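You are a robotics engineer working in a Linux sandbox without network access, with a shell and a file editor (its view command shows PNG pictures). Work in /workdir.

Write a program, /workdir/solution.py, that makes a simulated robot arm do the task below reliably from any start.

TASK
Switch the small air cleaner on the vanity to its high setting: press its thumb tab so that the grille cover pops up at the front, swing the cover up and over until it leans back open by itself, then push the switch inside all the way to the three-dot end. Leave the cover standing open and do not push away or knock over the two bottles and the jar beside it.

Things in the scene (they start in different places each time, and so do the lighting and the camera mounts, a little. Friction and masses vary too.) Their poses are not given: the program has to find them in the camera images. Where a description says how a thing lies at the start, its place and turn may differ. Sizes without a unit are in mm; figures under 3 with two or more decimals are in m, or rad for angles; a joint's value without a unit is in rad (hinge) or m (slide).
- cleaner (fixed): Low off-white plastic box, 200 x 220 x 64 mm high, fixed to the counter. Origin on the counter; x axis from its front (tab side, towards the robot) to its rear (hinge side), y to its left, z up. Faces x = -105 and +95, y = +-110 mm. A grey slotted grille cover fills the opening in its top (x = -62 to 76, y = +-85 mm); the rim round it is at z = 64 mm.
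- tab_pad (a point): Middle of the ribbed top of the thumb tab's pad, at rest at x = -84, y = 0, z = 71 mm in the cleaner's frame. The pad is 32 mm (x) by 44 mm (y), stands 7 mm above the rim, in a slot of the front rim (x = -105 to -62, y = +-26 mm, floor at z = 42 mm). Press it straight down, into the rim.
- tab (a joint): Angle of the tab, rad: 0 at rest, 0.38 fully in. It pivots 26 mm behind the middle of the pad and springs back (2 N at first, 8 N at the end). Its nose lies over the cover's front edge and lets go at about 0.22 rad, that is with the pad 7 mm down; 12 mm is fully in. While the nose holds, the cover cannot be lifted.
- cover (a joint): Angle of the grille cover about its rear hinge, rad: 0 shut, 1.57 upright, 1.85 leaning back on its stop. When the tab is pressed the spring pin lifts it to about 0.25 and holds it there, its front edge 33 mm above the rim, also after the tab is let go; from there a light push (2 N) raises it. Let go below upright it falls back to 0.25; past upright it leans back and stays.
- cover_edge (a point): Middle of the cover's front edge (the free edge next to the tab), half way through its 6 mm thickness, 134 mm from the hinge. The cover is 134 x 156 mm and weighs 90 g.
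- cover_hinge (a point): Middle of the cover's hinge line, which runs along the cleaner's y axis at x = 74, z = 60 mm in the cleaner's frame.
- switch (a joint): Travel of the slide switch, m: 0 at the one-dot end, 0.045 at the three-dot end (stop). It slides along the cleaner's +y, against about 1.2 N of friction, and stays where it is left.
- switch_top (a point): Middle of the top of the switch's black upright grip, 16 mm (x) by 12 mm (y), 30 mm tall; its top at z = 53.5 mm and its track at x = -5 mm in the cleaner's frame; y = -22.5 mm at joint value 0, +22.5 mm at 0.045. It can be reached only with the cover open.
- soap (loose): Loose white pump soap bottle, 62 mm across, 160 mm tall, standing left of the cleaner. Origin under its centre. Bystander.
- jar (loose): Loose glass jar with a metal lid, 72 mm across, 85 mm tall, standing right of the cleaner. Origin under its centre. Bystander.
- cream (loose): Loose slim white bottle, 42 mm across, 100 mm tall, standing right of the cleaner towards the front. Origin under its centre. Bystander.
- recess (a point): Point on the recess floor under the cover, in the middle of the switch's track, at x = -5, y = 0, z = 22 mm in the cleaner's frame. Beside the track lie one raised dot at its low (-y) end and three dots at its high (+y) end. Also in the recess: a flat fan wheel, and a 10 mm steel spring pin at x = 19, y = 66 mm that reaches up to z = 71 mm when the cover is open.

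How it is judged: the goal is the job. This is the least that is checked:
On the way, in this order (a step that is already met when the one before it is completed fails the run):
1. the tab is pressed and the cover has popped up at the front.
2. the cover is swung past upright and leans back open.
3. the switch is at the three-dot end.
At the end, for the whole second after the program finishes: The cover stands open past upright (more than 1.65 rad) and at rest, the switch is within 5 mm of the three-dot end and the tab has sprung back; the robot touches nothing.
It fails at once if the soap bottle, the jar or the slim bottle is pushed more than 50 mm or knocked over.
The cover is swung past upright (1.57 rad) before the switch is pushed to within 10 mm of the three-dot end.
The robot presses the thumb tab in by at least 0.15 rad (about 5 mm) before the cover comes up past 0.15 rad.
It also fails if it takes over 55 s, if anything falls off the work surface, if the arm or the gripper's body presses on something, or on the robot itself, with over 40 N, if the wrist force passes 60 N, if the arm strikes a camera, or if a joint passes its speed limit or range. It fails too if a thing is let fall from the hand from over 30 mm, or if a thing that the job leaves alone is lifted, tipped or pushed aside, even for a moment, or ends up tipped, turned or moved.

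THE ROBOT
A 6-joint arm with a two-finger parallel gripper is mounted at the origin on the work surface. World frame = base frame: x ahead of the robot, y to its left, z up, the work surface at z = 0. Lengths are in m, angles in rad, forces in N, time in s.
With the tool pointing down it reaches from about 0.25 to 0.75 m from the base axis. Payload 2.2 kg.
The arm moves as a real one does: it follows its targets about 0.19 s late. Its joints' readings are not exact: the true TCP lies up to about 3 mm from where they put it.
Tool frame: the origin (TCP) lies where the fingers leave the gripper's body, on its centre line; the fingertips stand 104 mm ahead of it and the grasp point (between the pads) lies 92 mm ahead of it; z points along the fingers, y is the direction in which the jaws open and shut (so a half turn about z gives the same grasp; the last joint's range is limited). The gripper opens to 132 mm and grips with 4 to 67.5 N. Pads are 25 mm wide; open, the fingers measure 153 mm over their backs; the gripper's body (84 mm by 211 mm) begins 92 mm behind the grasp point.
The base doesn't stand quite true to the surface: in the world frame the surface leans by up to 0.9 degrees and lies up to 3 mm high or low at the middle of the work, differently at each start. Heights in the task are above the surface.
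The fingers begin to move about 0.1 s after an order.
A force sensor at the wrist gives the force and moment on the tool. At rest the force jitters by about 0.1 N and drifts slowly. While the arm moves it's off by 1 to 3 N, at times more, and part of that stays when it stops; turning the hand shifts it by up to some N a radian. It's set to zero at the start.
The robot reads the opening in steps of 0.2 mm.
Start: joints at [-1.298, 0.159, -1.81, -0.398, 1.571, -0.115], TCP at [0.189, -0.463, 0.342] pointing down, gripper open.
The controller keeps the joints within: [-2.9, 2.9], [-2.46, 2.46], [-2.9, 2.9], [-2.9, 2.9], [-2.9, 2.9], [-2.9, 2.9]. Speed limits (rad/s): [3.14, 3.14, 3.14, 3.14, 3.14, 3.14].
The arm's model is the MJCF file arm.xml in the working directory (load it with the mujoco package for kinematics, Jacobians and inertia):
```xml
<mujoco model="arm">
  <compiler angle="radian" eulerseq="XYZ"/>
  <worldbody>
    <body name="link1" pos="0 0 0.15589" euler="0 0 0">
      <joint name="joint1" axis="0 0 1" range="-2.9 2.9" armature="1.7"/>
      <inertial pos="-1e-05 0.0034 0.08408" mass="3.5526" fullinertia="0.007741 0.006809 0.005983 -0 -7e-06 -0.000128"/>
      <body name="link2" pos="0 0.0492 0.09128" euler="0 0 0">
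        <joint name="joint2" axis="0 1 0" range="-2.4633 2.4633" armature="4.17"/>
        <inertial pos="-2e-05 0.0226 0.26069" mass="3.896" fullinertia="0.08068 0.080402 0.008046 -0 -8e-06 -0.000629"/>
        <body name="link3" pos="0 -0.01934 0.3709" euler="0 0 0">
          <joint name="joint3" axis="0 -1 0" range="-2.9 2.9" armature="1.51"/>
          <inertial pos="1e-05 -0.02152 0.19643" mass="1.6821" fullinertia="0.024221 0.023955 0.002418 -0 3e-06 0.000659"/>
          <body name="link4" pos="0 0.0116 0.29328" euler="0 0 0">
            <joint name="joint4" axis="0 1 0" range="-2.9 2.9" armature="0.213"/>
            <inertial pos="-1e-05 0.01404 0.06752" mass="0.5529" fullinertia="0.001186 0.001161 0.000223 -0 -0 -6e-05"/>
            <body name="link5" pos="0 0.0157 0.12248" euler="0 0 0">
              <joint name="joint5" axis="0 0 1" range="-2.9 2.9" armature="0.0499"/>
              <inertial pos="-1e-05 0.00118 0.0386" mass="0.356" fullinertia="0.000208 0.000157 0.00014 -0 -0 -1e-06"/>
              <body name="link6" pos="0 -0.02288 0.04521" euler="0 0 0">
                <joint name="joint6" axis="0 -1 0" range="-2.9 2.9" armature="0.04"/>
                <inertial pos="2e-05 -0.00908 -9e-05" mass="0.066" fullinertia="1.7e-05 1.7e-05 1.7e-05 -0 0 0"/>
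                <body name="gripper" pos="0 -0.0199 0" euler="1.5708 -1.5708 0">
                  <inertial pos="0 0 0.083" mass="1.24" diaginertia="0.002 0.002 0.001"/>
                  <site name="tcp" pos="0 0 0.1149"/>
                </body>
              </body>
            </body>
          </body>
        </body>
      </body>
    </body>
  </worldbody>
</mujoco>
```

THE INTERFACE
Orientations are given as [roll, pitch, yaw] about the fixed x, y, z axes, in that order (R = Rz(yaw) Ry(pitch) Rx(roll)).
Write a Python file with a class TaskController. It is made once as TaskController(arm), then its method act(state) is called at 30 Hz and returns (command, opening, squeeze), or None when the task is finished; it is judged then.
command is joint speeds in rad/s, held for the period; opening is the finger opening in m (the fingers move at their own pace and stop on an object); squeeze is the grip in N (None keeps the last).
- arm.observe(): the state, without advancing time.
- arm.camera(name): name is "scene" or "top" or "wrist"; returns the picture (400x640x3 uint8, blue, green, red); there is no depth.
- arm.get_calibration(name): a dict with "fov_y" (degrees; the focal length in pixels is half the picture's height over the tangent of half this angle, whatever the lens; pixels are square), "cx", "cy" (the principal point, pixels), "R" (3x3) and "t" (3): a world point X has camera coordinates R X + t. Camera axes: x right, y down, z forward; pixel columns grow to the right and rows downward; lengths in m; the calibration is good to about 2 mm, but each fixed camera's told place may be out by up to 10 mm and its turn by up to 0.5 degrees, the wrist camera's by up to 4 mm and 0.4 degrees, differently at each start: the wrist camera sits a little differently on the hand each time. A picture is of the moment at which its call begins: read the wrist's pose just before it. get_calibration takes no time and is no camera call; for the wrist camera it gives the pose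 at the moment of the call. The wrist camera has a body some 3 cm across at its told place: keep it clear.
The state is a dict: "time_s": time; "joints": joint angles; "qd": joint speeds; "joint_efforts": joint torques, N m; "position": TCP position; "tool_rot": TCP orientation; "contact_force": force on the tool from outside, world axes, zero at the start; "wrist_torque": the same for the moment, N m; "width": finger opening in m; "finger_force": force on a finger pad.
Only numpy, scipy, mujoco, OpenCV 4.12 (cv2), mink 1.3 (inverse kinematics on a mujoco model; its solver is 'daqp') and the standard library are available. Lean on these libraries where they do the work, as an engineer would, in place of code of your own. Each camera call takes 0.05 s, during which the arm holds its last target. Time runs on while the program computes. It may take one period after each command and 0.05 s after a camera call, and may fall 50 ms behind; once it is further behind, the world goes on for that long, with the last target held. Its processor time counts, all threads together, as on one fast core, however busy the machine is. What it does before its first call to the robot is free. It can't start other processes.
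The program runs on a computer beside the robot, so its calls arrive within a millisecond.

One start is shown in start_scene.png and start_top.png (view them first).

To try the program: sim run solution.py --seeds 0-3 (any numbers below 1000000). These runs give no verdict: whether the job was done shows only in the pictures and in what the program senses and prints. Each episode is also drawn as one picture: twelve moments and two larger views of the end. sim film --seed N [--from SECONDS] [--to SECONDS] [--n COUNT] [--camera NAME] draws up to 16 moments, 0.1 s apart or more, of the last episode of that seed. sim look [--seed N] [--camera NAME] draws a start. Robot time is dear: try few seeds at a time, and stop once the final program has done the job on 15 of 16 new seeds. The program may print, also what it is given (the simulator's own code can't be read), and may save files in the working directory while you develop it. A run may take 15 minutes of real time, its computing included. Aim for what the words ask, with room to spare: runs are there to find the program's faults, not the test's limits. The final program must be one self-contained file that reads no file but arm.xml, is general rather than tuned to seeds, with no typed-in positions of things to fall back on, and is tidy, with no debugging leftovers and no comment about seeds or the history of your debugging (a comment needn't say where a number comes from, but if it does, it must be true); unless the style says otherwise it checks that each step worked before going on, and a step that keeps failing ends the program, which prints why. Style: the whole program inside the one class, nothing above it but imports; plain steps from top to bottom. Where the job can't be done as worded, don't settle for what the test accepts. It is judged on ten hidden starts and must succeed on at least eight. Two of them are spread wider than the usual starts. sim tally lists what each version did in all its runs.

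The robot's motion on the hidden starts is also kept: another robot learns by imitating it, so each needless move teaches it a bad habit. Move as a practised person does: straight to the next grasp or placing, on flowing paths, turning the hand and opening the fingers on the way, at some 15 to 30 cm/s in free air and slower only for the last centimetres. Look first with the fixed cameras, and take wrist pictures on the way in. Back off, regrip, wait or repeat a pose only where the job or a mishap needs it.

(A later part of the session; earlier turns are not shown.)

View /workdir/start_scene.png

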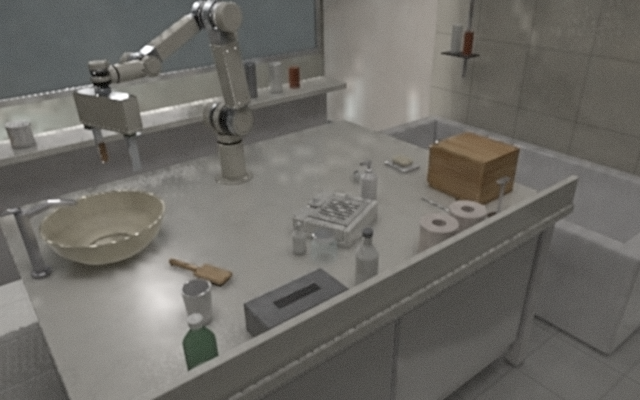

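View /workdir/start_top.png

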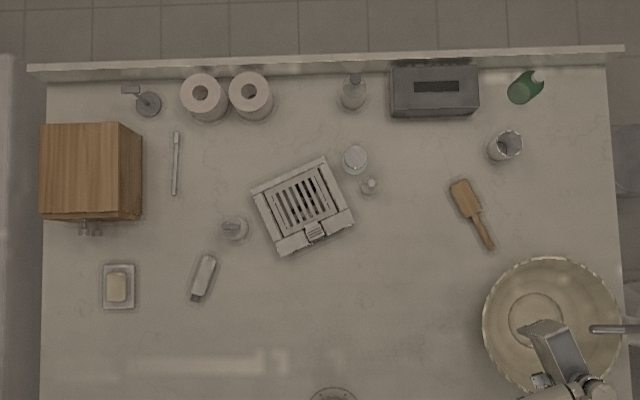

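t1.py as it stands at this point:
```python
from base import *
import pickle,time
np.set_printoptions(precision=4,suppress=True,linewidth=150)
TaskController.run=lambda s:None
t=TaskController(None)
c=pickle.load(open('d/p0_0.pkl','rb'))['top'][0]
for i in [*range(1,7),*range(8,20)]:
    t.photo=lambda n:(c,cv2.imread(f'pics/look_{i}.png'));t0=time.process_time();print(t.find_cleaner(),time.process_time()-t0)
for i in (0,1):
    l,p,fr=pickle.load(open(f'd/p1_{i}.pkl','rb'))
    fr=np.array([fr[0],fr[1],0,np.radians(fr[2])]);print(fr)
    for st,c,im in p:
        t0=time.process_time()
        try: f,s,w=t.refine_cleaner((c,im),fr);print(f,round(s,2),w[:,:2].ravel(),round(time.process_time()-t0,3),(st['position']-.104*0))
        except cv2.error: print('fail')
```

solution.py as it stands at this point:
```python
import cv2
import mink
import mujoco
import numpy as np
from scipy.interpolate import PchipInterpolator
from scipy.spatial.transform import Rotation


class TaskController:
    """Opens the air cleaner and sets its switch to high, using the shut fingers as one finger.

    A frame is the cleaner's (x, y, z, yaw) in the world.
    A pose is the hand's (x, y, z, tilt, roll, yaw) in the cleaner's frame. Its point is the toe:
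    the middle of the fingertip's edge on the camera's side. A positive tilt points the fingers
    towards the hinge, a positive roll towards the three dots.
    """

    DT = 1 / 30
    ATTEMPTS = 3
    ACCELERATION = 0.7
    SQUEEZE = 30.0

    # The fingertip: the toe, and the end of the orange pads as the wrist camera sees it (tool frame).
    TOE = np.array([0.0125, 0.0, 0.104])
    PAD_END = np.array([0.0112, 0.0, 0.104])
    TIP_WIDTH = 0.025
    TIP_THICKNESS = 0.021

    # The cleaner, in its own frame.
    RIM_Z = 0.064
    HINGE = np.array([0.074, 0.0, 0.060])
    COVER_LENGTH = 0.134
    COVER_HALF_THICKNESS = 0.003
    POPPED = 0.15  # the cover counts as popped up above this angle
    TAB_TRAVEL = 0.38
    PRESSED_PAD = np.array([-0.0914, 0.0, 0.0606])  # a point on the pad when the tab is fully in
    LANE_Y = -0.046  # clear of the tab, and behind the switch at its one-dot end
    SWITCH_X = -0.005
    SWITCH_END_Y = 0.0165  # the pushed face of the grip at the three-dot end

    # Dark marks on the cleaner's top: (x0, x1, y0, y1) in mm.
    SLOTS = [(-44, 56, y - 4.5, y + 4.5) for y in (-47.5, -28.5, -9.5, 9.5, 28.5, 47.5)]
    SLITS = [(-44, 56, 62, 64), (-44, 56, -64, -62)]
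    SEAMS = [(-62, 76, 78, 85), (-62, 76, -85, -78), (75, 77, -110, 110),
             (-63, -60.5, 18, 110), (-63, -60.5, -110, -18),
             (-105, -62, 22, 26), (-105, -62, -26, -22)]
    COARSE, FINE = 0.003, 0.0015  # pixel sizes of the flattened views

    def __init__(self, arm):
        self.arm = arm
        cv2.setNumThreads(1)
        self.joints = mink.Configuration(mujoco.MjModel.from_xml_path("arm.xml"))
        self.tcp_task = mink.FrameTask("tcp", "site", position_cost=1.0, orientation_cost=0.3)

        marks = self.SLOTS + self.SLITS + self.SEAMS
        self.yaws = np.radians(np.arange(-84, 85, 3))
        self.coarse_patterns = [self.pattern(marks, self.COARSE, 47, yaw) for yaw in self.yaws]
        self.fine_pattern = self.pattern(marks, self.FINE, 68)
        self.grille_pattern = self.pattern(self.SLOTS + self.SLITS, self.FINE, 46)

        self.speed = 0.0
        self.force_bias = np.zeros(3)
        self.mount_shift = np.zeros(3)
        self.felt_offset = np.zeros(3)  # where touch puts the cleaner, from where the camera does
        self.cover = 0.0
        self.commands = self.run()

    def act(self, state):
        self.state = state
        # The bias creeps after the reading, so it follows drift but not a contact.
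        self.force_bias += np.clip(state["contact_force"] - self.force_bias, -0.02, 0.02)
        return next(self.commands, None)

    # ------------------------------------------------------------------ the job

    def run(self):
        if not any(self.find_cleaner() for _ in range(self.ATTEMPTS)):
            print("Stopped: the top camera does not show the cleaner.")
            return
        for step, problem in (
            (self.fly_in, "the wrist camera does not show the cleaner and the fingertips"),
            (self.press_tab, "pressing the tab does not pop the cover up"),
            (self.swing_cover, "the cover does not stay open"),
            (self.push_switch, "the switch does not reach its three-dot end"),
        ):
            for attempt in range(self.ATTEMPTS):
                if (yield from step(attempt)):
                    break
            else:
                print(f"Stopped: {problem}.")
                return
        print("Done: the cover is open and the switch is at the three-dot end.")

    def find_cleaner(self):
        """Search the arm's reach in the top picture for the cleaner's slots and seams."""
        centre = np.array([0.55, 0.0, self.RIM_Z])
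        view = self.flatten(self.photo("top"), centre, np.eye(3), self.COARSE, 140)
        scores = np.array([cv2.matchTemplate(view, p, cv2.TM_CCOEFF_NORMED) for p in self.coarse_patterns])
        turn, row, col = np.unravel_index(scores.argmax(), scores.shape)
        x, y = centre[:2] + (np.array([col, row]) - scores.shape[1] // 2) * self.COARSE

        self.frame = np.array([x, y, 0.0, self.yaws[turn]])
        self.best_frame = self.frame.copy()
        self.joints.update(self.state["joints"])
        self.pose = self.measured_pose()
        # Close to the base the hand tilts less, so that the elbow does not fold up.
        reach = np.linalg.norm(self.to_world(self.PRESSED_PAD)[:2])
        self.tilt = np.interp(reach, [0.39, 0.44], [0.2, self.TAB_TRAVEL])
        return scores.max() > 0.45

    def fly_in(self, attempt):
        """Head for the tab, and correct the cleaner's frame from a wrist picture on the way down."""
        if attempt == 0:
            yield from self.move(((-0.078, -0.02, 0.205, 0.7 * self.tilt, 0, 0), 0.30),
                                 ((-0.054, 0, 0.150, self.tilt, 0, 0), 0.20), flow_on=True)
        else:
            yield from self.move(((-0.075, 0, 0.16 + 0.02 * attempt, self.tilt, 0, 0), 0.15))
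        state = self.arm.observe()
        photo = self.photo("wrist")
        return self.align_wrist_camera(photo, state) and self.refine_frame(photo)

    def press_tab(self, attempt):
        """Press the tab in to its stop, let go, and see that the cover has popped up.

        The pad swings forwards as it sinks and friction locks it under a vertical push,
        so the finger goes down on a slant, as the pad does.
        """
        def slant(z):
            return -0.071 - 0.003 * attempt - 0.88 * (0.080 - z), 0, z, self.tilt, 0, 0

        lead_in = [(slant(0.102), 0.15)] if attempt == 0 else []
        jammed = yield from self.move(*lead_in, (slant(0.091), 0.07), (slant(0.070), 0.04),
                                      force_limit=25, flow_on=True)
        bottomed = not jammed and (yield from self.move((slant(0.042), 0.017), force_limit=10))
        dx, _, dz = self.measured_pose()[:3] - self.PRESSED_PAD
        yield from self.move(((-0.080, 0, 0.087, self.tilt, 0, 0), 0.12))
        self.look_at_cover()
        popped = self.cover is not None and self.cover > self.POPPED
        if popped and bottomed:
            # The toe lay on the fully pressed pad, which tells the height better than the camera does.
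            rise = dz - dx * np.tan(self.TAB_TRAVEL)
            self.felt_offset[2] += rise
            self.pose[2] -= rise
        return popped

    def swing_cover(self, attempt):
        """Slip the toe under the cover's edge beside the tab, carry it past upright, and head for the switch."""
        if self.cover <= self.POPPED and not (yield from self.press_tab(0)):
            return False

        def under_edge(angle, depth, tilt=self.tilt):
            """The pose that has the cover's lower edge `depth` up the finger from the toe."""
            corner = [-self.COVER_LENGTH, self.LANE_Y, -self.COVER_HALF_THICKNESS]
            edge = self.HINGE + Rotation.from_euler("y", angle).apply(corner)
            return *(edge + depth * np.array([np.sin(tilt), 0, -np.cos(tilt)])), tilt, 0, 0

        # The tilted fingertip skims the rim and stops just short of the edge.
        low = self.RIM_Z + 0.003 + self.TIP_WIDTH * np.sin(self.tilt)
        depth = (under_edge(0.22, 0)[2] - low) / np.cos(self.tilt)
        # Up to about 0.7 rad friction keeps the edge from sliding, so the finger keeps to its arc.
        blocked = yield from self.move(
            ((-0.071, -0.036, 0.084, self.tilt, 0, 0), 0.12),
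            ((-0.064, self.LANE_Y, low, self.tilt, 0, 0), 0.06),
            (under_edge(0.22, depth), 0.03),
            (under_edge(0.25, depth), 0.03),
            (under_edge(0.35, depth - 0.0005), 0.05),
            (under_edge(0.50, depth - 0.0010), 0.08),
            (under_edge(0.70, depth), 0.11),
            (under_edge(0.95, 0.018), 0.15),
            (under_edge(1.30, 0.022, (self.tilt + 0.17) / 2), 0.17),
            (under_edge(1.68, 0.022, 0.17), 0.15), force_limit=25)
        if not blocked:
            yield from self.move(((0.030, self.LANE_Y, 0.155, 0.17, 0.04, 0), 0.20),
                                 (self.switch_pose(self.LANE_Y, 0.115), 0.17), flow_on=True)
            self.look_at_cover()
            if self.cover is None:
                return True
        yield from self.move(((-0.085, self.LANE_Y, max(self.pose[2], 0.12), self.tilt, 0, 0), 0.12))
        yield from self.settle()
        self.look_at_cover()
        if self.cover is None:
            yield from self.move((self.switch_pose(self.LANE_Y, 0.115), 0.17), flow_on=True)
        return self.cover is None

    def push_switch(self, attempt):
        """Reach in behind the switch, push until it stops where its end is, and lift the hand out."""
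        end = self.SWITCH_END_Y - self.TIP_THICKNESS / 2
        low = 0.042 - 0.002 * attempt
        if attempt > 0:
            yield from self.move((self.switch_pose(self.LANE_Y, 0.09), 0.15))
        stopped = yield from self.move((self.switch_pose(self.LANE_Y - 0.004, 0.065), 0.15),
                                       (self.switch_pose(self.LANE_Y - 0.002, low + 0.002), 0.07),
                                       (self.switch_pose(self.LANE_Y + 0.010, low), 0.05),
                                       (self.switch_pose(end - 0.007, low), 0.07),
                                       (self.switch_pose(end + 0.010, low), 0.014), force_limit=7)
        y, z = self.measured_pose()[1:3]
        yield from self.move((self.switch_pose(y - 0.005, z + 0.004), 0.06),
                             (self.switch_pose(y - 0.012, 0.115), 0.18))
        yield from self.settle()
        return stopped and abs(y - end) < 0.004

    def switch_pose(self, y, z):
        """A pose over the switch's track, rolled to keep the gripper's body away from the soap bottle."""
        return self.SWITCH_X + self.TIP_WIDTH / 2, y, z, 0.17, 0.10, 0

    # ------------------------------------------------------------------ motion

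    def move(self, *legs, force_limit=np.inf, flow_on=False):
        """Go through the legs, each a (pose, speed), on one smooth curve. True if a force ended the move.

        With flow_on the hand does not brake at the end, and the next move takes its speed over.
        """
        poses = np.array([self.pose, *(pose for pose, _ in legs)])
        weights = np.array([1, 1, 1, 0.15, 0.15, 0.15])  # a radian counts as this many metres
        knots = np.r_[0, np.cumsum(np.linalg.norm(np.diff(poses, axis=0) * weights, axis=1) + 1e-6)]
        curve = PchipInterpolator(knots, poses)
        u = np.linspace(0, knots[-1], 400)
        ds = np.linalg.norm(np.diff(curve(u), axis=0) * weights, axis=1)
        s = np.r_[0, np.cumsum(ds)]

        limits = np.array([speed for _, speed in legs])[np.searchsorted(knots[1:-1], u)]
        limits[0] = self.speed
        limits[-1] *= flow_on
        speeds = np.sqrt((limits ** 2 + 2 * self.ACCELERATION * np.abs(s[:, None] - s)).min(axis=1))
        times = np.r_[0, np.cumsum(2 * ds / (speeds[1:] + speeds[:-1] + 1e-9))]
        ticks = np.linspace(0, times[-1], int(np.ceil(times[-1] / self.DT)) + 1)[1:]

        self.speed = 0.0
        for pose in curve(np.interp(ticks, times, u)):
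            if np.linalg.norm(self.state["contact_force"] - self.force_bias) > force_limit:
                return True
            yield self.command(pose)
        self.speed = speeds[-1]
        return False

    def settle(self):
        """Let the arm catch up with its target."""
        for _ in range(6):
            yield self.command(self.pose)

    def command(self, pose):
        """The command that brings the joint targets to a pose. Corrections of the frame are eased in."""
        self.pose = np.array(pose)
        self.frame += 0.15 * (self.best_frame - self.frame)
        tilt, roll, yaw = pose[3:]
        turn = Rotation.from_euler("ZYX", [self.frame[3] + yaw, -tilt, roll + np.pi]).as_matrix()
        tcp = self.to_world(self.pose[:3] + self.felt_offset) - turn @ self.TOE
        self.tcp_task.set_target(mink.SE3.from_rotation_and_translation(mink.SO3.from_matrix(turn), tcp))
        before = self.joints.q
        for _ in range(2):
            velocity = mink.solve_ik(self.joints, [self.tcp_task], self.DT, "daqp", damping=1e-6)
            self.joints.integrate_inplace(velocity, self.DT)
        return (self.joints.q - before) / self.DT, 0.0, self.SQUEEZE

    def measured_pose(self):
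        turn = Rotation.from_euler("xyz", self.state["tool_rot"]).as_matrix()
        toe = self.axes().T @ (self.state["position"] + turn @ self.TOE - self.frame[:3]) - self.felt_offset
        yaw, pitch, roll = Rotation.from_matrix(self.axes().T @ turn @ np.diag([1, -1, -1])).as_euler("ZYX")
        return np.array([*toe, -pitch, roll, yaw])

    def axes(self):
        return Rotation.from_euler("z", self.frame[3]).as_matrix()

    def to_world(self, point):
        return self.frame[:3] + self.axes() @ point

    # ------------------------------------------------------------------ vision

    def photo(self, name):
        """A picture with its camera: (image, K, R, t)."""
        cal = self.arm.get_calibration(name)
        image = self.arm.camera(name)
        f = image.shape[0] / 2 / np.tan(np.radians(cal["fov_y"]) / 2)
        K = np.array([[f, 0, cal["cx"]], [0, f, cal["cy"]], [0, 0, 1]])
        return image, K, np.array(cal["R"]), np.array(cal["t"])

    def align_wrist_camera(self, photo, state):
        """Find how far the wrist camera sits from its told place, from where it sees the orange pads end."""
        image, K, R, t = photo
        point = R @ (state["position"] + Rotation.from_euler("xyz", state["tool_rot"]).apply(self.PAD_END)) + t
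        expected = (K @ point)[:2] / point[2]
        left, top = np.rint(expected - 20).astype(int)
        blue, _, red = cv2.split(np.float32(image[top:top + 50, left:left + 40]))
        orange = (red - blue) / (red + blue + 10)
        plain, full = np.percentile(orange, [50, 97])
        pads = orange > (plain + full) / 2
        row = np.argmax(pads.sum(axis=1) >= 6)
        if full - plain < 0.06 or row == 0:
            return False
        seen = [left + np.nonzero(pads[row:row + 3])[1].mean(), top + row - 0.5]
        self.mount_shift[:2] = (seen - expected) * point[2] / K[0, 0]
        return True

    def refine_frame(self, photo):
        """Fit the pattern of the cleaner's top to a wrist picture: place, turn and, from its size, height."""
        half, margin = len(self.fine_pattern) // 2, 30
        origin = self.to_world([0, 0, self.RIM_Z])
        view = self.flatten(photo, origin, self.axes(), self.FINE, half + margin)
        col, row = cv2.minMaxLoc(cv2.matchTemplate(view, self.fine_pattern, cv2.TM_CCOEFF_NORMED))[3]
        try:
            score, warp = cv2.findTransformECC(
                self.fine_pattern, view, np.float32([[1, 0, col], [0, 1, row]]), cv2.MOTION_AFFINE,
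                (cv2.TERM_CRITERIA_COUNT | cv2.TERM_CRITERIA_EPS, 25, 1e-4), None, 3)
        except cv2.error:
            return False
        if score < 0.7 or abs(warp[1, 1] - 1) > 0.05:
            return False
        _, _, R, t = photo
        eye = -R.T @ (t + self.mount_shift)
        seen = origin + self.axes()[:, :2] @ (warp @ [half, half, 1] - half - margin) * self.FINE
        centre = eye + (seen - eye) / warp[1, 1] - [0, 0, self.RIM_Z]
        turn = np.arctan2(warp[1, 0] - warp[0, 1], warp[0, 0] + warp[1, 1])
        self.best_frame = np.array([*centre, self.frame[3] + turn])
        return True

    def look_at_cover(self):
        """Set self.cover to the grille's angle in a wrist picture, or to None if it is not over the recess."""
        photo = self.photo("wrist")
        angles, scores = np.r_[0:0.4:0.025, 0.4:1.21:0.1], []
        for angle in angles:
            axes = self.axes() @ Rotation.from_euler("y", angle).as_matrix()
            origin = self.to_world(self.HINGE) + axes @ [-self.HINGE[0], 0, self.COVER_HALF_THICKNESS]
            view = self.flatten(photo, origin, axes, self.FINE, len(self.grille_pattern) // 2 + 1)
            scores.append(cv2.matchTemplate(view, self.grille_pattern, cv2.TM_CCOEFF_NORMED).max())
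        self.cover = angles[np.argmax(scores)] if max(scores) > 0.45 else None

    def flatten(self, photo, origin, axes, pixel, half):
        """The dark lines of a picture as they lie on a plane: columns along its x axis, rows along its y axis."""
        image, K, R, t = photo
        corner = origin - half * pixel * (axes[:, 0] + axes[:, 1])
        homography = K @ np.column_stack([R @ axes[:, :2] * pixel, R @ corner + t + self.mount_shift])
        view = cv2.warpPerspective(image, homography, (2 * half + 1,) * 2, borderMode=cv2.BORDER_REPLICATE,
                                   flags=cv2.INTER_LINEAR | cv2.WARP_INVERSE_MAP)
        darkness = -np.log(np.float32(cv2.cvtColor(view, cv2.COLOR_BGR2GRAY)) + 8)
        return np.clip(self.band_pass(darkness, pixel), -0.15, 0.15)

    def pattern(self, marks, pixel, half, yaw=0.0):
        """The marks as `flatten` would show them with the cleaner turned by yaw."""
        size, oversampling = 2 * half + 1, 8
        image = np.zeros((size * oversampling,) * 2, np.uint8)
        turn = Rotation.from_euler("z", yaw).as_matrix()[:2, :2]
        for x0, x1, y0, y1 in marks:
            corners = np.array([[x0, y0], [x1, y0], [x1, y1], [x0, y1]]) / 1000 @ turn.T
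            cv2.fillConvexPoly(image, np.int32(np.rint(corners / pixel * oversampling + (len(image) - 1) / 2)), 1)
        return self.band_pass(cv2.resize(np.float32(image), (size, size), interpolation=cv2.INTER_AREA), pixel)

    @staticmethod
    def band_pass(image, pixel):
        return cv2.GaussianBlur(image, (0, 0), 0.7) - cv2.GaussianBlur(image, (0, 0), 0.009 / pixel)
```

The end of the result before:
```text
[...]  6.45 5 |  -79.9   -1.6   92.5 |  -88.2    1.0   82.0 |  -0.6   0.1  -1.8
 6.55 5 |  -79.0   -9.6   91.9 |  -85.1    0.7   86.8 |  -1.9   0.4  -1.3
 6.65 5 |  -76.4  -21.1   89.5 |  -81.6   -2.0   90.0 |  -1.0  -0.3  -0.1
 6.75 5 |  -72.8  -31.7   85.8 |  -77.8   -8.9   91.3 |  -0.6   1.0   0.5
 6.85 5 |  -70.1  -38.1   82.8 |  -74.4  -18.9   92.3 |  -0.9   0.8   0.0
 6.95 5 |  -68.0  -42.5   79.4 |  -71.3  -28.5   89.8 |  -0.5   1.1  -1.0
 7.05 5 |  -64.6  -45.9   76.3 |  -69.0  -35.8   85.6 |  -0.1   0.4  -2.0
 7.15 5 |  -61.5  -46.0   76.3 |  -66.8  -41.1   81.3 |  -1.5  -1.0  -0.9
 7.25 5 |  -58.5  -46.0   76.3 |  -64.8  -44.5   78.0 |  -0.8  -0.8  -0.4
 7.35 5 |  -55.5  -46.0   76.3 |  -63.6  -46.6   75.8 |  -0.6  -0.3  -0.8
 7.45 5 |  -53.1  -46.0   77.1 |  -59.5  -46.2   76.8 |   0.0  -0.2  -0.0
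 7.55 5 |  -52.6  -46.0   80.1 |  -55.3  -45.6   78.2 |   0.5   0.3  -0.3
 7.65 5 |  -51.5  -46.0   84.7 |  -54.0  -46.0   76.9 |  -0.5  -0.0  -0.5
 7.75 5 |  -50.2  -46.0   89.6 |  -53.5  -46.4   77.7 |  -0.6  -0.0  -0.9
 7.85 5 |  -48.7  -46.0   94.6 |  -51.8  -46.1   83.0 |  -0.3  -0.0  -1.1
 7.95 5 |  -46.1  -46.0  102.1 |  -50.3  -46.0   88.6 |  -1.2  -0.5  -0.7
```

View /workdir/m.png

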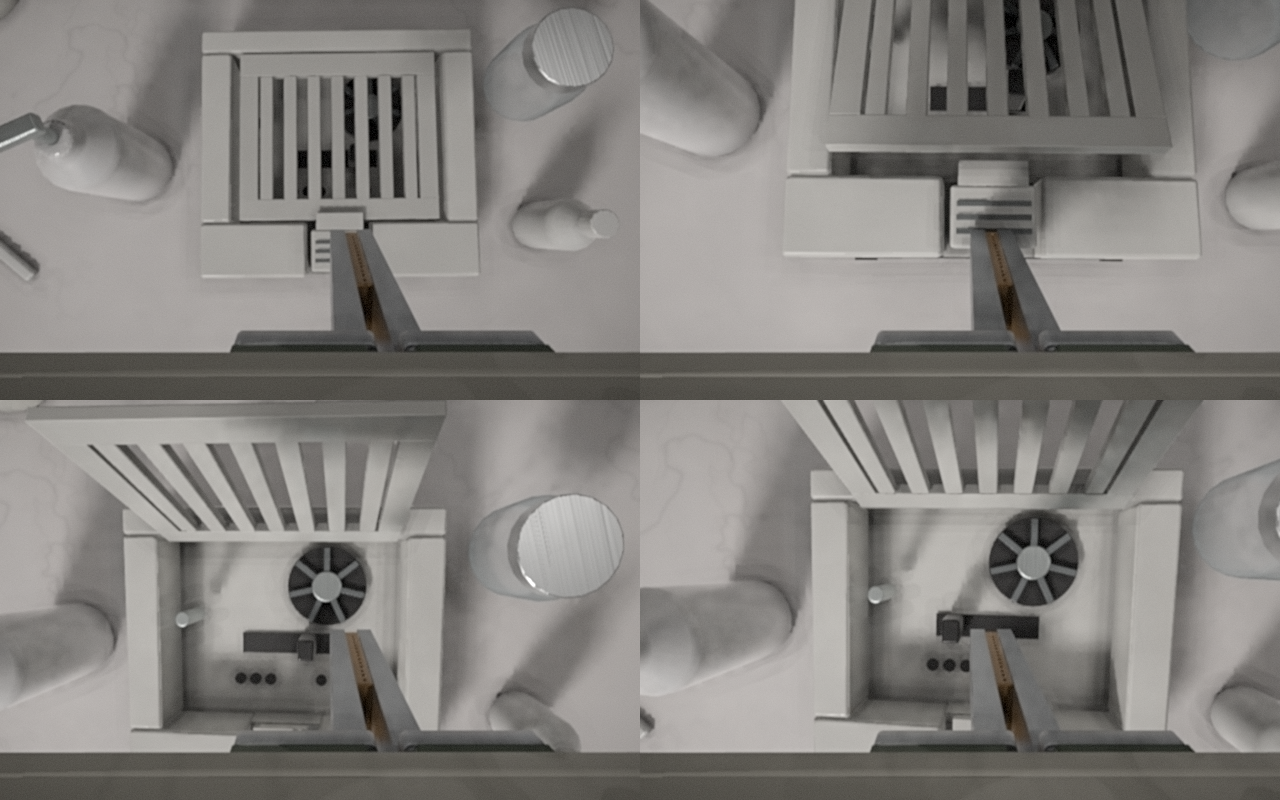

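```bash
cd /workdir; python - <<'E'
s=open('solution.py').read()
s=s.replace("popped = self.cover is not None and self.cover > self.POPPED","popped = self.cover > self.POPPED")
s=s.replace("self.cover is None","self.cover == self.OPEN")
s=s.replace("if max(scores) > 0.45 else None","if max(scores) > 0.3 else self.OPEN").replace("or to None if it is not over","or to OPEN if it is not over")
s=s.replace("    TAB_TRAVEL =","    OPEN = 1.85\n    TAB_TRAVEL =")
open('solution.py','w').write(s)
E
grep -n "None\|OPEN" solution.py; sim run solution.py --seeds 200-207 | grep -v drawn
```

```text
35:    OPEN = 1.85
73:        return next(self.commands, None)
177:            if self.cover == self.OPEN:
182:        if self.cover == self.OPEN:
184:        return self.cover == self.OPEN
225:        speeds = np.sqrt((limits ** 2 + 2 * self.ACCELERATION * np.abs(s[:, None] - s)).min(axis=1))
304:                (cv2.TERM_CRITERIA_COUNT | cv2.TERM_CRITERIA_EPS, 25, 1e-4), None, 3)
318:        """Set self.cover to the grille's angle in a wrist picture, or to OPEN if it is not over the recess."""
326:        self.cover = angles[np.argmax(scores)] if max(scores) > 0.3 else self.OPEN
seed 200: ran (14.03 s)
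  peaks (forces smoothed over 0.04 s; joint_speed as a share of its limit): {'wrist_N': 13.5, 'joint_speed': 0.38}
  printed:
    Done: the cover is open and the switch is at the three-dot end.
seed 201: ran (14.17 s)
  peaks (forces smoothed over 0.04 s; joint_speed as a share of its limit): {'wrist_N': 13.4, 'joint_speed': 0.43}
  printed:
    Done: the cover is open and the switch is at the three-dot end.
seed 202: ran (14.0 s)
  peaks (forces smoothed over 0.04 s; joint_speed as a share of its limit): {'wrist_N': 14.12, 'joint_speed': 0.47}
  printed:
    Done: the cover is open and the switch is at the three-dot end.
seed 203: ran (13.47 s)
  peaks (forces smoothed over 0.04 s; joint_speed as a share of its limit): {'wrist_N': 13.7, 'joint_speed': 0.39}
  printed:
    Done: the cover is open and the switch is at the three-dot end.
seed 204: ran (14.2 s)
  peaks (forces smoothed over 0.04 s; joint_speed as a share of its limit): {'wrist_N': 14.69, 'joint_speed': 0.35}
  printed:
    Done: the cover is open and the switch is at the three-dot end.
seed 205: ran (14.53 s)
  peaks (forces smoothed over 0.04 s; joint_speed as a share of its limit): {'wrist_N': 13.78, 'joint_speed': 0.39}
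  printed:
    Done: the cover is open and the switch is at the three-dot end.
seed 206: ran (13.6 s)
  peaks (forces smoothed over 0.04 s; joint_speed as a share of its limit): {'wrist_N': 13.88, 'joint_speed': 0.44}
  printed:
    Done: the cover is open and the switch is at the three-dot end.
seed 207: ran (14.1 s)
  peaks (forces smoothed over 0.04 s; joint_speed as a share of its limit): {'wrist_N': 13.23, 'joint_speed': 0.39}
  printed:
    Done: the cover is open and the switch is at the three-dot end.
8 run
```

```bash
cd /workdir; sim run solution.py --seeds 208-215 | grep -v drawn; python - <<'E'
import cv2,glob,numpy as np
fs=[glob.glob(f'pics/film_*_{s}.png')[0] for s in range(200,216)]
ims=[cv2.imread(f) for f in fs]
w=[cv2.resize(i[675:,:600],(400,300),interpolation=cv2.INTER_AREA) for i in ims]
cv2.imwrite('m.png',np.vstack([np.hstack(w[i:i+4]) for i in range(0,16,4)]))
t=[np.hstack([cv2.resize(i[60:170,70:220],None,fx=1.33,fy=1.33),cv2.resize(i[510:620,970:1120],None,fx=1.33,fy=1.33)]) for i in ims]
t=[np.vstack([a,cv2.resize(i[760:1000,730:1080],(a.shape[1],274))]) for a,i in zip(t,ims)]
cv2.imwrite('m2.png',np.vstack([np.hstack(t[i:i+4]) for i in range(0,16,4)]))
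E
```

View /workdir/m.png

View /workdir/m2.png

```text
seed 208: ran (14.7 s)
  peaks (forces smoothed over 0.04 s; joint_speed as a share of its limit): {'wrist_N': 14.09, 'joint_speed': 0.37}
  printed:
    Done: the cover is open and the switch is at the three-dot end.
seed 209: ran (13.93 s)
  peaks (forces smoothed over 0.04 s; joint_speed as a share of its limit): {'wrist_N': 14.04, 'joint_speed': 0.45}
  printed:
    Done: the cover is open and the switch is at the three-dot end.
seed 210: ran (13.53 s)
  peaks (forces smoothed over 0.04 s; joint_speed as a share of its limit): {'wrist_N': 13.19, 'joint_speed': 0.39}
  printed:
    Done: the cover is open and the switch is at the three-dot end.
seed 211: ran (14.27 s)
  peaks (forces smoothed over 0.04 s; joint_speed as a share of its limit): {'wrist_N': 13.52, 'joint_speed': 0.42}
  printed:
    Done: the cover is open and the switch is at the three-dot end.
seed 212: ran (13.53 s)
  peaks (forces smoothed over 0.04 s; joint_speed as a share of its limit): {'wrist_N': 15.59, 'joint_speed': 0.46}
  printed:
    Done: the cover is open and the switch is at the three-dot end.
seed 213: ran (14.47 s)
  peaks (forces smoothed over 0.04 s; joint_speed as a share of its limit): {'wrist_N': 14.35, 'joint_speed': 0.43}
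  printed:
    Done: the cover is open and the switch is at the three-dot end.
seed 214: ran (14.07 s)
  peaks (forces smoothed over 0.04 s; joint_speed as a share of its limit): {'wrist_N': 14.18, 'joint_speed': 0.38}
  printed:
    Done: the cover is open and the switch is at the three-dot end.
seed 215: ran (13.6 s)
  peaks (forces smoothed over 0.04 s; joint_speed as a share of its limit): {'wrist_N': 14.01, 'joint_speed': 0.37}
  printed:
    Done: the cover is open and the switch is at the three-dot end.
8 run
```

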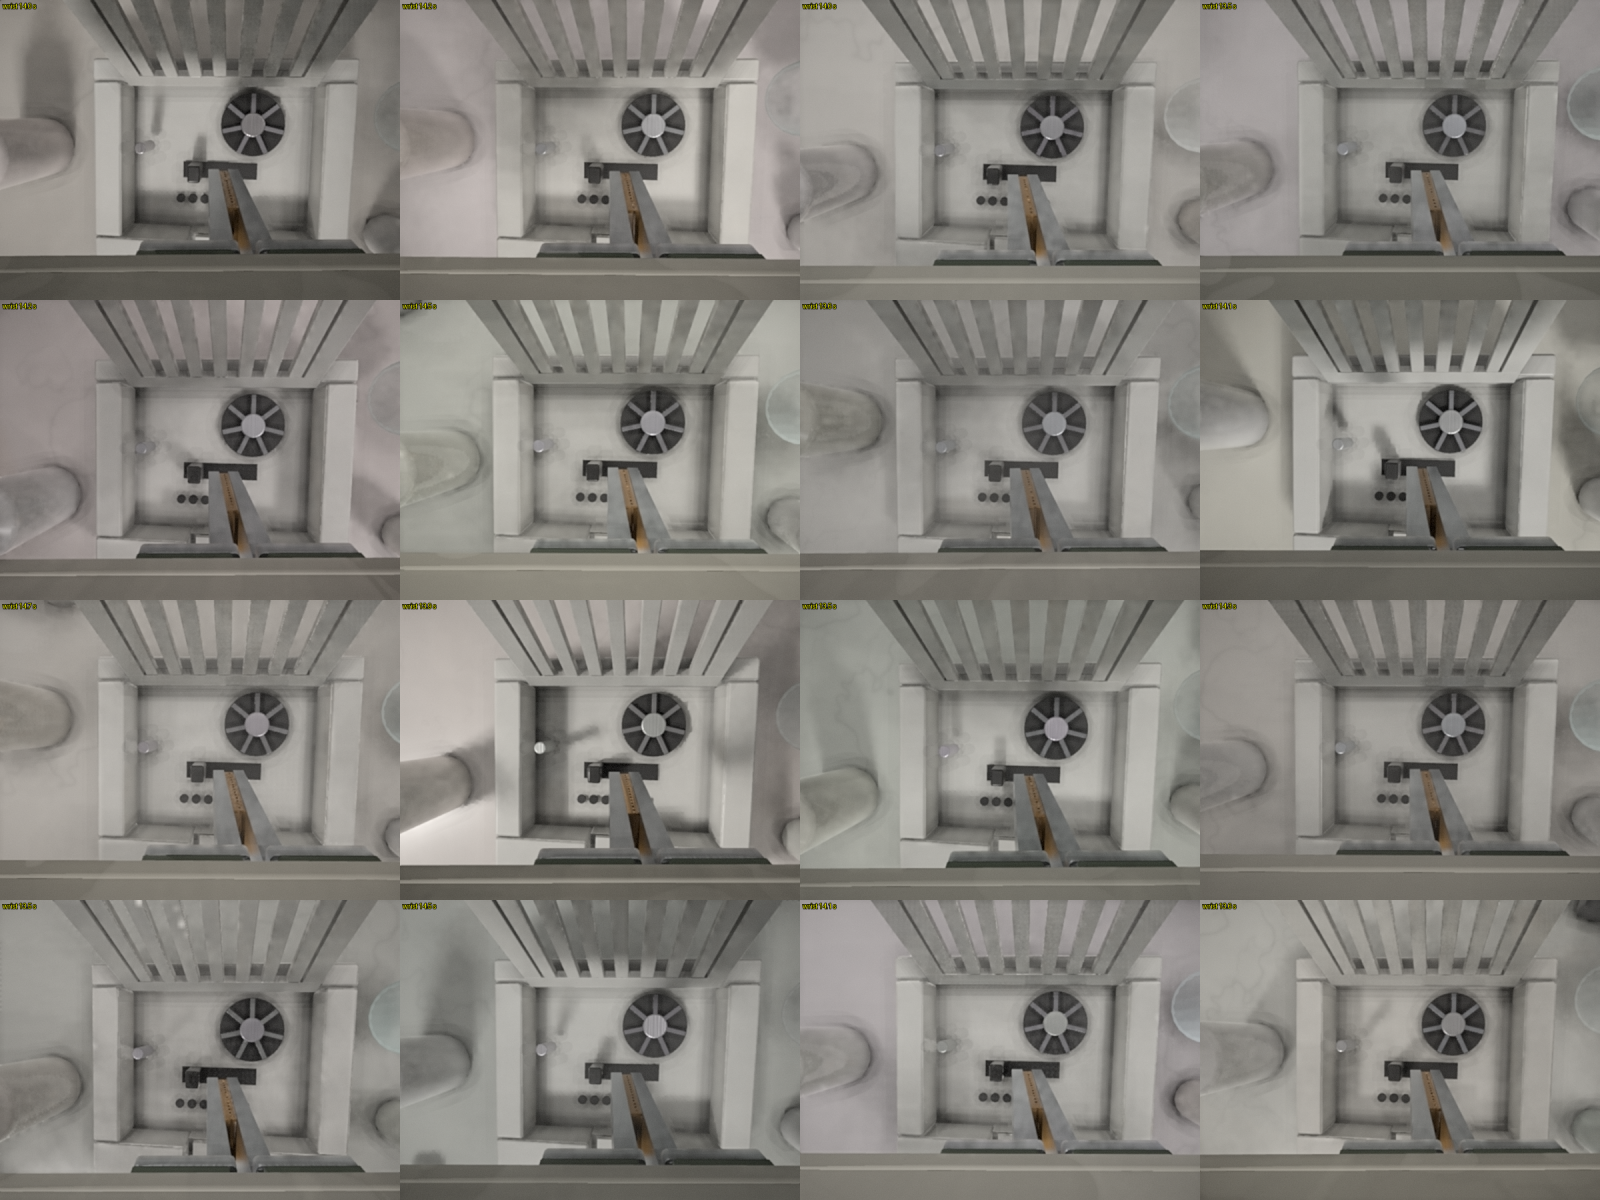

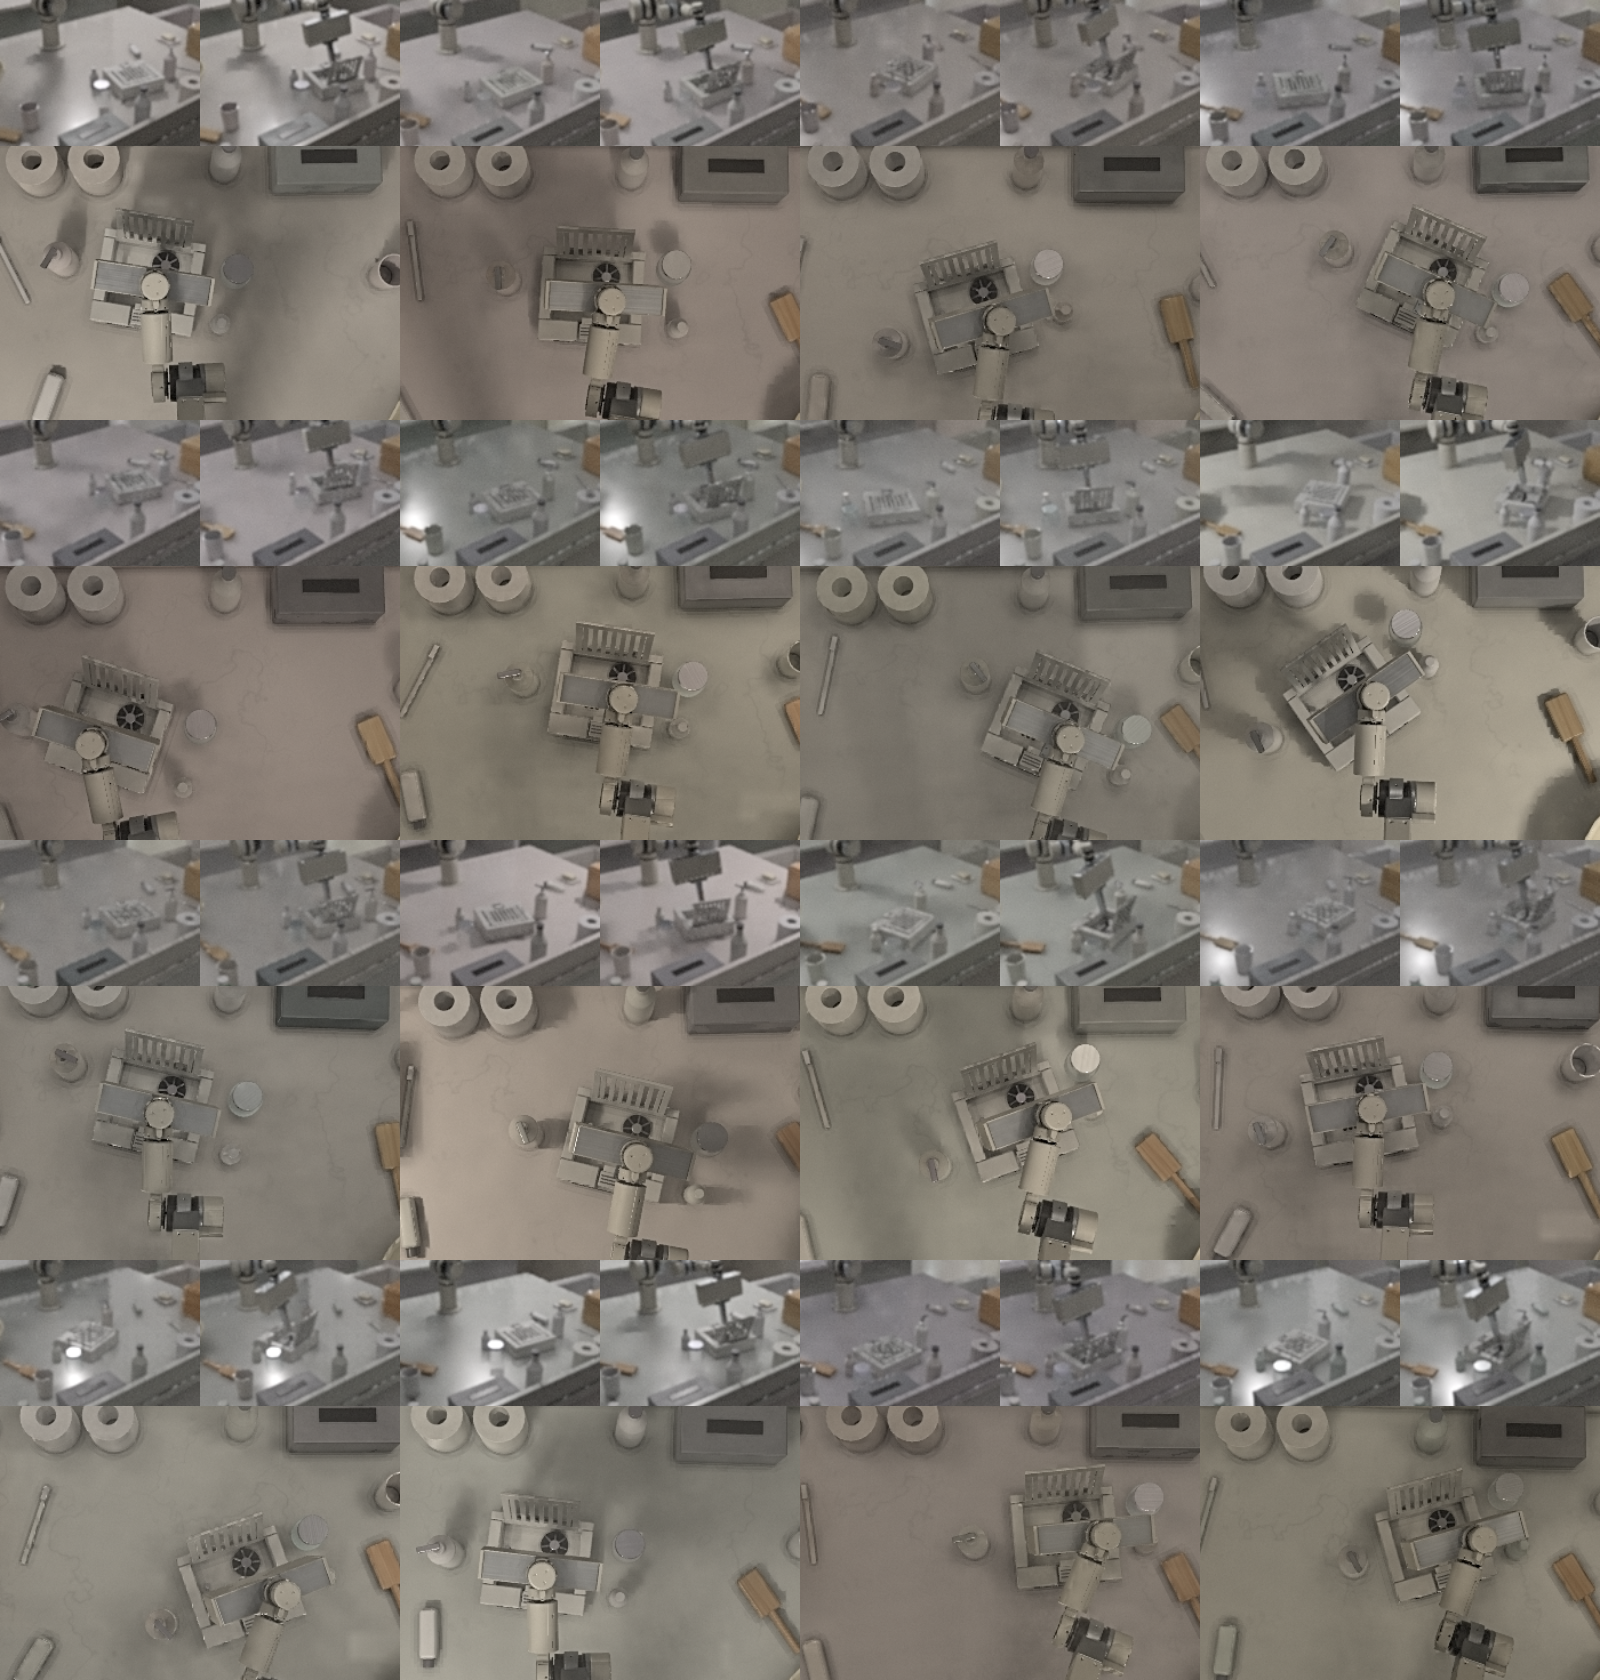

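```bash
cd /workdir; cat > wide.py <<'E'
import numpy as np,itertools,pickle
from solution import TaskController as T
st=pickle.load(open('d/p0_0.pkl','rb'))['st']
class A:
    def observe(s): return st
worst=[]
for x,y,a in itertools.product((.47,.67),(-.22,0,.22),(-60,0,60)):
    t=T(A()); t.state=st; t.frame=np.array([x,y,0,np.radians(a)]); t.best_frame=t.frame.copy(); t.joints.update(st['joints']); t.pose=t.measured_pose()
    t.tilt=np.interp(np.linalg.norm(t.to_world(t.PRESSED_PAD)[:2]),[.39,.44],[.2,.38])
    t.photo=lambda n:None; t.align_wrist_camera=t.refine_frame=lambda *a:True
    it=iter([.25,t.OPEN]); t.look_at_cover=lambda:setattr(t,'cover',next(it)); t.measured_pose=lambda:t.pose
    Q=[];V=[];E=[]
    for s in (t.fly_in,t.press_tab,t.swing_cover,t.push_switch):
        for c in s(0): Q.append(t.joints.q);V.append(c[0]);E.append(np.abs(t.tcp_task.compute_error(t.joints)).max())
    print(x,y,a,np.abs(Q).max(0).round(2),'v',np.abs(V).max().round(2),'err',np.round(max(E),5))
E
python wide.py; sim tally | tail -8; mkdir -p dev && mv base.py coarse.py dev*.py extra.py hooks.py lag.py motion.py probe*.py r0.py r1.py show.py t1.py t2.py wide.py m.png m2.png d dev/; sed -n 55,215p solution.py
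```

```text
0.47 -0.22 -60 [1.3  0.73 2.6  2.   1.6  0.76] v 1.38 err 0.0
0.47 -0.22 0 [1.3  0.73 2.67 2.07 1.85 0.84] v 1.64 err 0.0
0.47 -0.22 60 [1.3  0.66 2.   0.87 1.94 2.02] v 1.27 err 0.0
0.47 0 -60 [1.3  0.6  2.57 1.71 1.57 1.35] v 1.24 err 0.0
0.47 0 0 [1.3  0.66 2.82 2.1  1.72 0.45] v 1.44 err 0.0
0.47 0 60 [1.3  0.56 2.44 1.33 1.92 1.64] v 0.97 err 0.0
0.47 0.22 -60 [1.3  0.64 2.39 1.43 1.57 1.8 ] v 1.31 err 0.0
0.47 0.22 0 [1.3  0.79 2.65 2.2  1.64 0.5 ] v 1.6 err 0.0
0.47 0.22 60 [1.3  0.65 2.59 1.84 1.91 1.08] v 1.47 err 0.0
0.67 -0.22 -60 [1.3  0.91 1.91 1.36 1.57 0.85] v 1.15 err 0.0
0.67 -0.22 0 [1.3  0.93 2.07 1.61 1.78 0.56] v 1.34 err 0.0
0.67 -0.22 60 [1.3  1.08 1.81 0.59 1.95 1.77] v 0.91 err 0.0
0.67 0 -60 [1.3  0.86 2.14 1.18 1.57 1.25] v 0.85 err 0.0
0.67 0 0 [1.3  0.82 2.24 1.83 1.7  0.25] v 1.44 err 0.0
0.67 0 60 [1.3  0.94 1.82 1.01 1.95 1.45] v 0.83 err 0.0
0.67 0.22 -60 [1.3  0.93 2.26 1.02 1.57 1.59] v 1.1 err 0.0
0.67 0.22 0 [1.3  0.89 2.2  1.66 1.65 0.31] v 1.43 err 0.0
0.67 0.22 60 [1.3  0.98 1.99 1.28 1.91 1.05] v 1.1 err 0.0
version 7, probe4.py: 1 runs, on seeds 1; peak wrist force 2 N, highest fall 0 mm, largest shift of a thing to be left alone 0 mm
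version 8, dev.py: 4 runs, on seeds 0-3; peak wrist force 14 N, highest fall 0 mm, largest shift of a thing to be left alone 0 mm
version 9, dev_low.py: 2 runs, on seeds 9-10; peak wrist force 17 N, highest fall 0 mm, largest shift of a thing to be left alone 0 mm
version 10, dev_fault.py: 1 runs, on seeds 11; peak wrist force 15 N, highest fall 0 mm, largest shift of a thing to be left alone 0 mm
version 11, solution.py: 8 runs, on seeds 100-107; peak wrist force 16 N, highest fall 0 mm, largest shift of a thing to be left alone 0 mm
version 12, dev.py: 1 runs, on seeds 102; peak wrist force 11 N, highest fall 0 mm, largest shift of a thing to be left alone 0 mm
version 13, dev.py: 4 runs, on seeds 3,12-13,102; peak wrist force 16 N, highest fall 0 mm, largest shift of a thing to be left alone 0 mm
version 14, solution.py as it stands: 16 runs, on seeds 200-215; peak wrist force 16 N, highest fall 0 mm, largest shift of a thing to be left alone 0 mm

        marks = self.SLOTS + self.SLITS + self.SEAMS
        self.yaws = np.radians(np.arange(-84, 85, 3))
        self.coarse_patterns = [self.pattern(marks, self.COARSE, 47, yaw) for yaw in self.yaws]
        self.fine_pattern = self.pattern(marks, self.FINE, 68)
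        self.grille_pattern = self.pattern(self.SLOTS + self.SLITS, self.FINE, 46)

        self.speed = 0.0
        self.force_bias = np.zeros(3)
        self.mount_shift = np.zeros(3)
        self.felt_offset = np.zeros(3)  # where touch puts the cleaner, from where the camera does
        self.cover = 0.0
        self.commands = self.run()

    def act(self, state):
        self.state = state
        # The bias creeps after the reading, so it follows drift but not a contact.
        self.force_bias += np.clip(state["contact_force"] - self.force_bias, -0.02, 0.02)
        return next(self.commands, None)

    # ------------------------------------------------------------------ the job

    def run(self):
        if not any(self.find_cleaner() for _ in range(self.ATTEMPTS)):
            print("Stopped: the top camera does not show the cleaner.")
            return
        for step, problem in (
            (self.fly_in, "the wrist camera does not show the cleaner and the fingertips"),
            (self.press_tab, "pressing the tab does not pop the cover up"),
            (self.swing_cover, "the cover does not stay open"),
            (self.push_switch, "the switch does not reach its three-dot end"),
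        ):
            for attempt in range(self.ATTEMPTS):
                if (yield from step(attempt)):
                    break
            else:
                print(f"Stopped: {problem}.")
                return
        print("Done: the cover is open and the switch is at the three-dot end.")

    def find_cleaner(self):
        """Search the arm's reach in the top picture for the cleaner's slots and seams."""
        centre = np.array([0.55, 0.0, self.RIM_Z])
        view = self.flatten(self.photo("top"), centre, np.eye(3), self.COARSE, 140)
        scores = np.array([cv2.matchTemplate(view, p, cv2.TM_CCOEFF_NORMED) for p in self.coarse_patterns])
        turn, row, col = np.unravel_index(scores.argmax(), scores.shape)
        x, y = centre[:2] + (np.array([col, row]) - scores.shape[1] // 2) * self.COARSE

        self.frame = np.array([x, y, 0.0, self.yaws[turn]])
        self.best_frame = self.frame.copy()
        self.joints.update(self.state["joints"])
        self.pose = self.measured_pose()
        # Close to the base the hand tilts less, so that the elbow does not fold up.
        reach = np.linalg.norm(self.to_world(self.PRESSED_PAD)[:2])
        self.tilt = np.interp(reach, [0.39, 0.44], [0.2, self.TAB_TRAVEL])
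        return scores.max() > 0.45

    def fly_in(self, attempt):
        """Head for the tab, and correct the cleaner's frame from a wrist picture on the way down."""
        if attempt == 0:
            yield from self.move(((-0.078, -0.02, 0.205, 0.7 * self.tilt, 0, 0), 0.30),
                                 ((-0.054, 0, 0.150, self.tilt, 0, 0), 0.20), flow_on=True)
        else:
            yield from self.move(((-0.075, 0, 0.16 + 0.02 * attempt, self.tilt, 0, 0), 0.15))
        state = self.arm.observe()
        photo = self.photo("wrist")
        return self.align_wrist_camera(photo, state) and self.refine_frame(photo)

    def press_tab(self, attempt):
        """Press the tab in to its stop, let go, and see that the cover has popped up.

        The pad swings forwards as it sinks and friction locks it under a vertical push,
        so the finger goes down on a slant, as the pad does.
        """
        def slant(z):
            return -0.071 - 0.003 * attempt - 0.88 * (0.080 - z), 0, z, self.tilt, 0, 0

        lead_in = [(slant(0.102), 0.15)] if attempt == 0 else []
        jammed = yield from self.move(*lead_in, (slant(0.091), 0.07), (slant(0.070), 0.04),
                                      force_limit=25, flow_on=True)
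        bottomed = not jammed and (yield from self.move((slant(0.042), 0.017), force_limit=10))
        dx, _, dz = self.measured_pose()[:3] - self.PRESSED_PAD
        yield from self.move(((-0.080, 0, 0.087, self.tilt, 0, 0), 0.12))
        self.look_at_cover()
        popped = self.cover > self.POPPED
        if popped and bottomed:
            # The toe lay on the fully pressed pad, which tells the height better than the camera does.
            rise = dz - dx * np.tan(self.TAB_TRAVEL)
            self.felt_offset[2] += rise
            self.pose[2] -= rise
        return popped

    def swing_cover(self, attempt):
        """Slip the toe under the cover's edge beside the tab, carry it past upright, and head for the switch."""
        if self.cover <= self.POPPED and not (yield from self.press_tab(0)):
            return False

        def under_edge(angle, depth, tilt=self.tilt):
            """The pose that has the cover's lower edge `depth` up the finger from the toe."""
            corner = [-self.COVER_LENGTH, self.LANE_Y, -self.COVER_HALF_THICKNESS]
            edge = self.HINGE + Rotation.from_euler("y", angle).apply(corner)
            return *(edge + depth * np.array([np.sin(tilt), 0, -np.cos(tilt)])), tilt, 0, 0

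        # The tilted fingertip skims the rim and stops just short of the edge.
        low = self.RIM_Z + 0.003 + self.TIP_WIDTH * np.sin(self.tilt)
        depth = (under_edge(0.22, 0)[2] - low) / np.cos(self.tilt)
        # Up to about 0.7 rad friction keeps the edge from sliding, so the finger keeps to its arc.
        blocked = yield from self.move(
            ((-0.071, -0.036, 0.084, self.tilt, 0, 0), 0.12),
            ((-0.064, self.LANE_Y, low, self.tilt, 0, 0), 0.06),
            (under_edge(0.22, depth), 0.03),
            (under_edge(0.25, depth), 0.03),
            (under_edge(0.35, depth - 0.0005), 0.05),
            (under_edge(0.50, depth - 0.0010), 0.08),
            (under_edge(0.70, depth), 0.11),
            (under_edge(0.95, 0.018), 0.15),
            (under_edge(1.30, 0.022, (self.tilt + 0.17) / 2), 0.17),
            (under_edge(1.68, 0.022, 0.17), 0.15), force_limit=25)
        if not blocked:
            yield from self.move(((0.030, self.LANE_Y, 0.155, 0.17, 0.04, 0), 0.20),
                                 (self.switch_pose(self.LANE_Y, 0.115), 0.17), flow_on=True)
            self.look_at_cover()
            if self.cover == self.OPEN:
                return True
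        yield from self.move(((-0.085, self.LANE_Y, max(self.pose[2], 0.12), self.tilt, 0, 0), 0.12))
        yield from self.settle()
        self.look_at_cover()
        if self.cover == self.OPEN:
            yield from self.move((self.switch_pose(self.LANE_Y, 0.115), 0.17), flow_on=True)
        return self.cover == self.OPEN

    def push_switch(self, attempt):
        """Reach in behind the switch, push until it stops where its end is, and lift the hand out."""
        end = self.SWITCH_END_Y - self.TIP_THICKNESS / 2
        low = 0.042 - 0.002 * attempt
        if attempt > 0:
            yield from self.move((self.switch_pose(self.LANE_Y, 0.09), 0.15))
        stopped = yield from self.move((self.switch_pose(self.LANE_Y - 0.004, 0.065), 0.15),
                                       (self.switch_pose(self.LANE_Y - 0.002, low + 0.002), 0.07),
                                       (self.switch_pose(self.LANE_Y + 0.010, low), 0.05),
                                       (self.switch_pose(end - 0.007, low), 0.07),
                                       (self.switch_pose(end + 0.010, low), 0.014), force_limit=7)
        y, z = self.measured_pose()[1:3]
        yield from self.move((self.switch_pose(y - 0.005, z + 0.004), 0.06),
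                             (self.switch_pose(y - 0.012, 0.115), 0.18))
        yield from self.settle()
        return stopped and abs(y - end) < 0.004

    def switch_pose(self, y, z):
        """A pose over the switch's track, rolled to keep the gripper's body away from the soap bottle."""
        return self.SWITCH_X + self.TIP_WIDTH / 2, y, z, 0.17, 0.10, 0

    # ------------------------------------------------------------------ motion

    def move(self, *legs, force_limit=np.inf, flow_on=False):
        """Go through the legs, each a (pose, speed), on one smooth curve. True if a force ended the move.

        With flow_on the hand does not brake at the end, and the next move takes its speed over.
        """
        poses = np.array([self.pose, *(pose for pose, _ in legs)])
        weights = np.array([1, 1, 1, 0.15, 0.15, 0.15])  # a radian counts as this many metres
```

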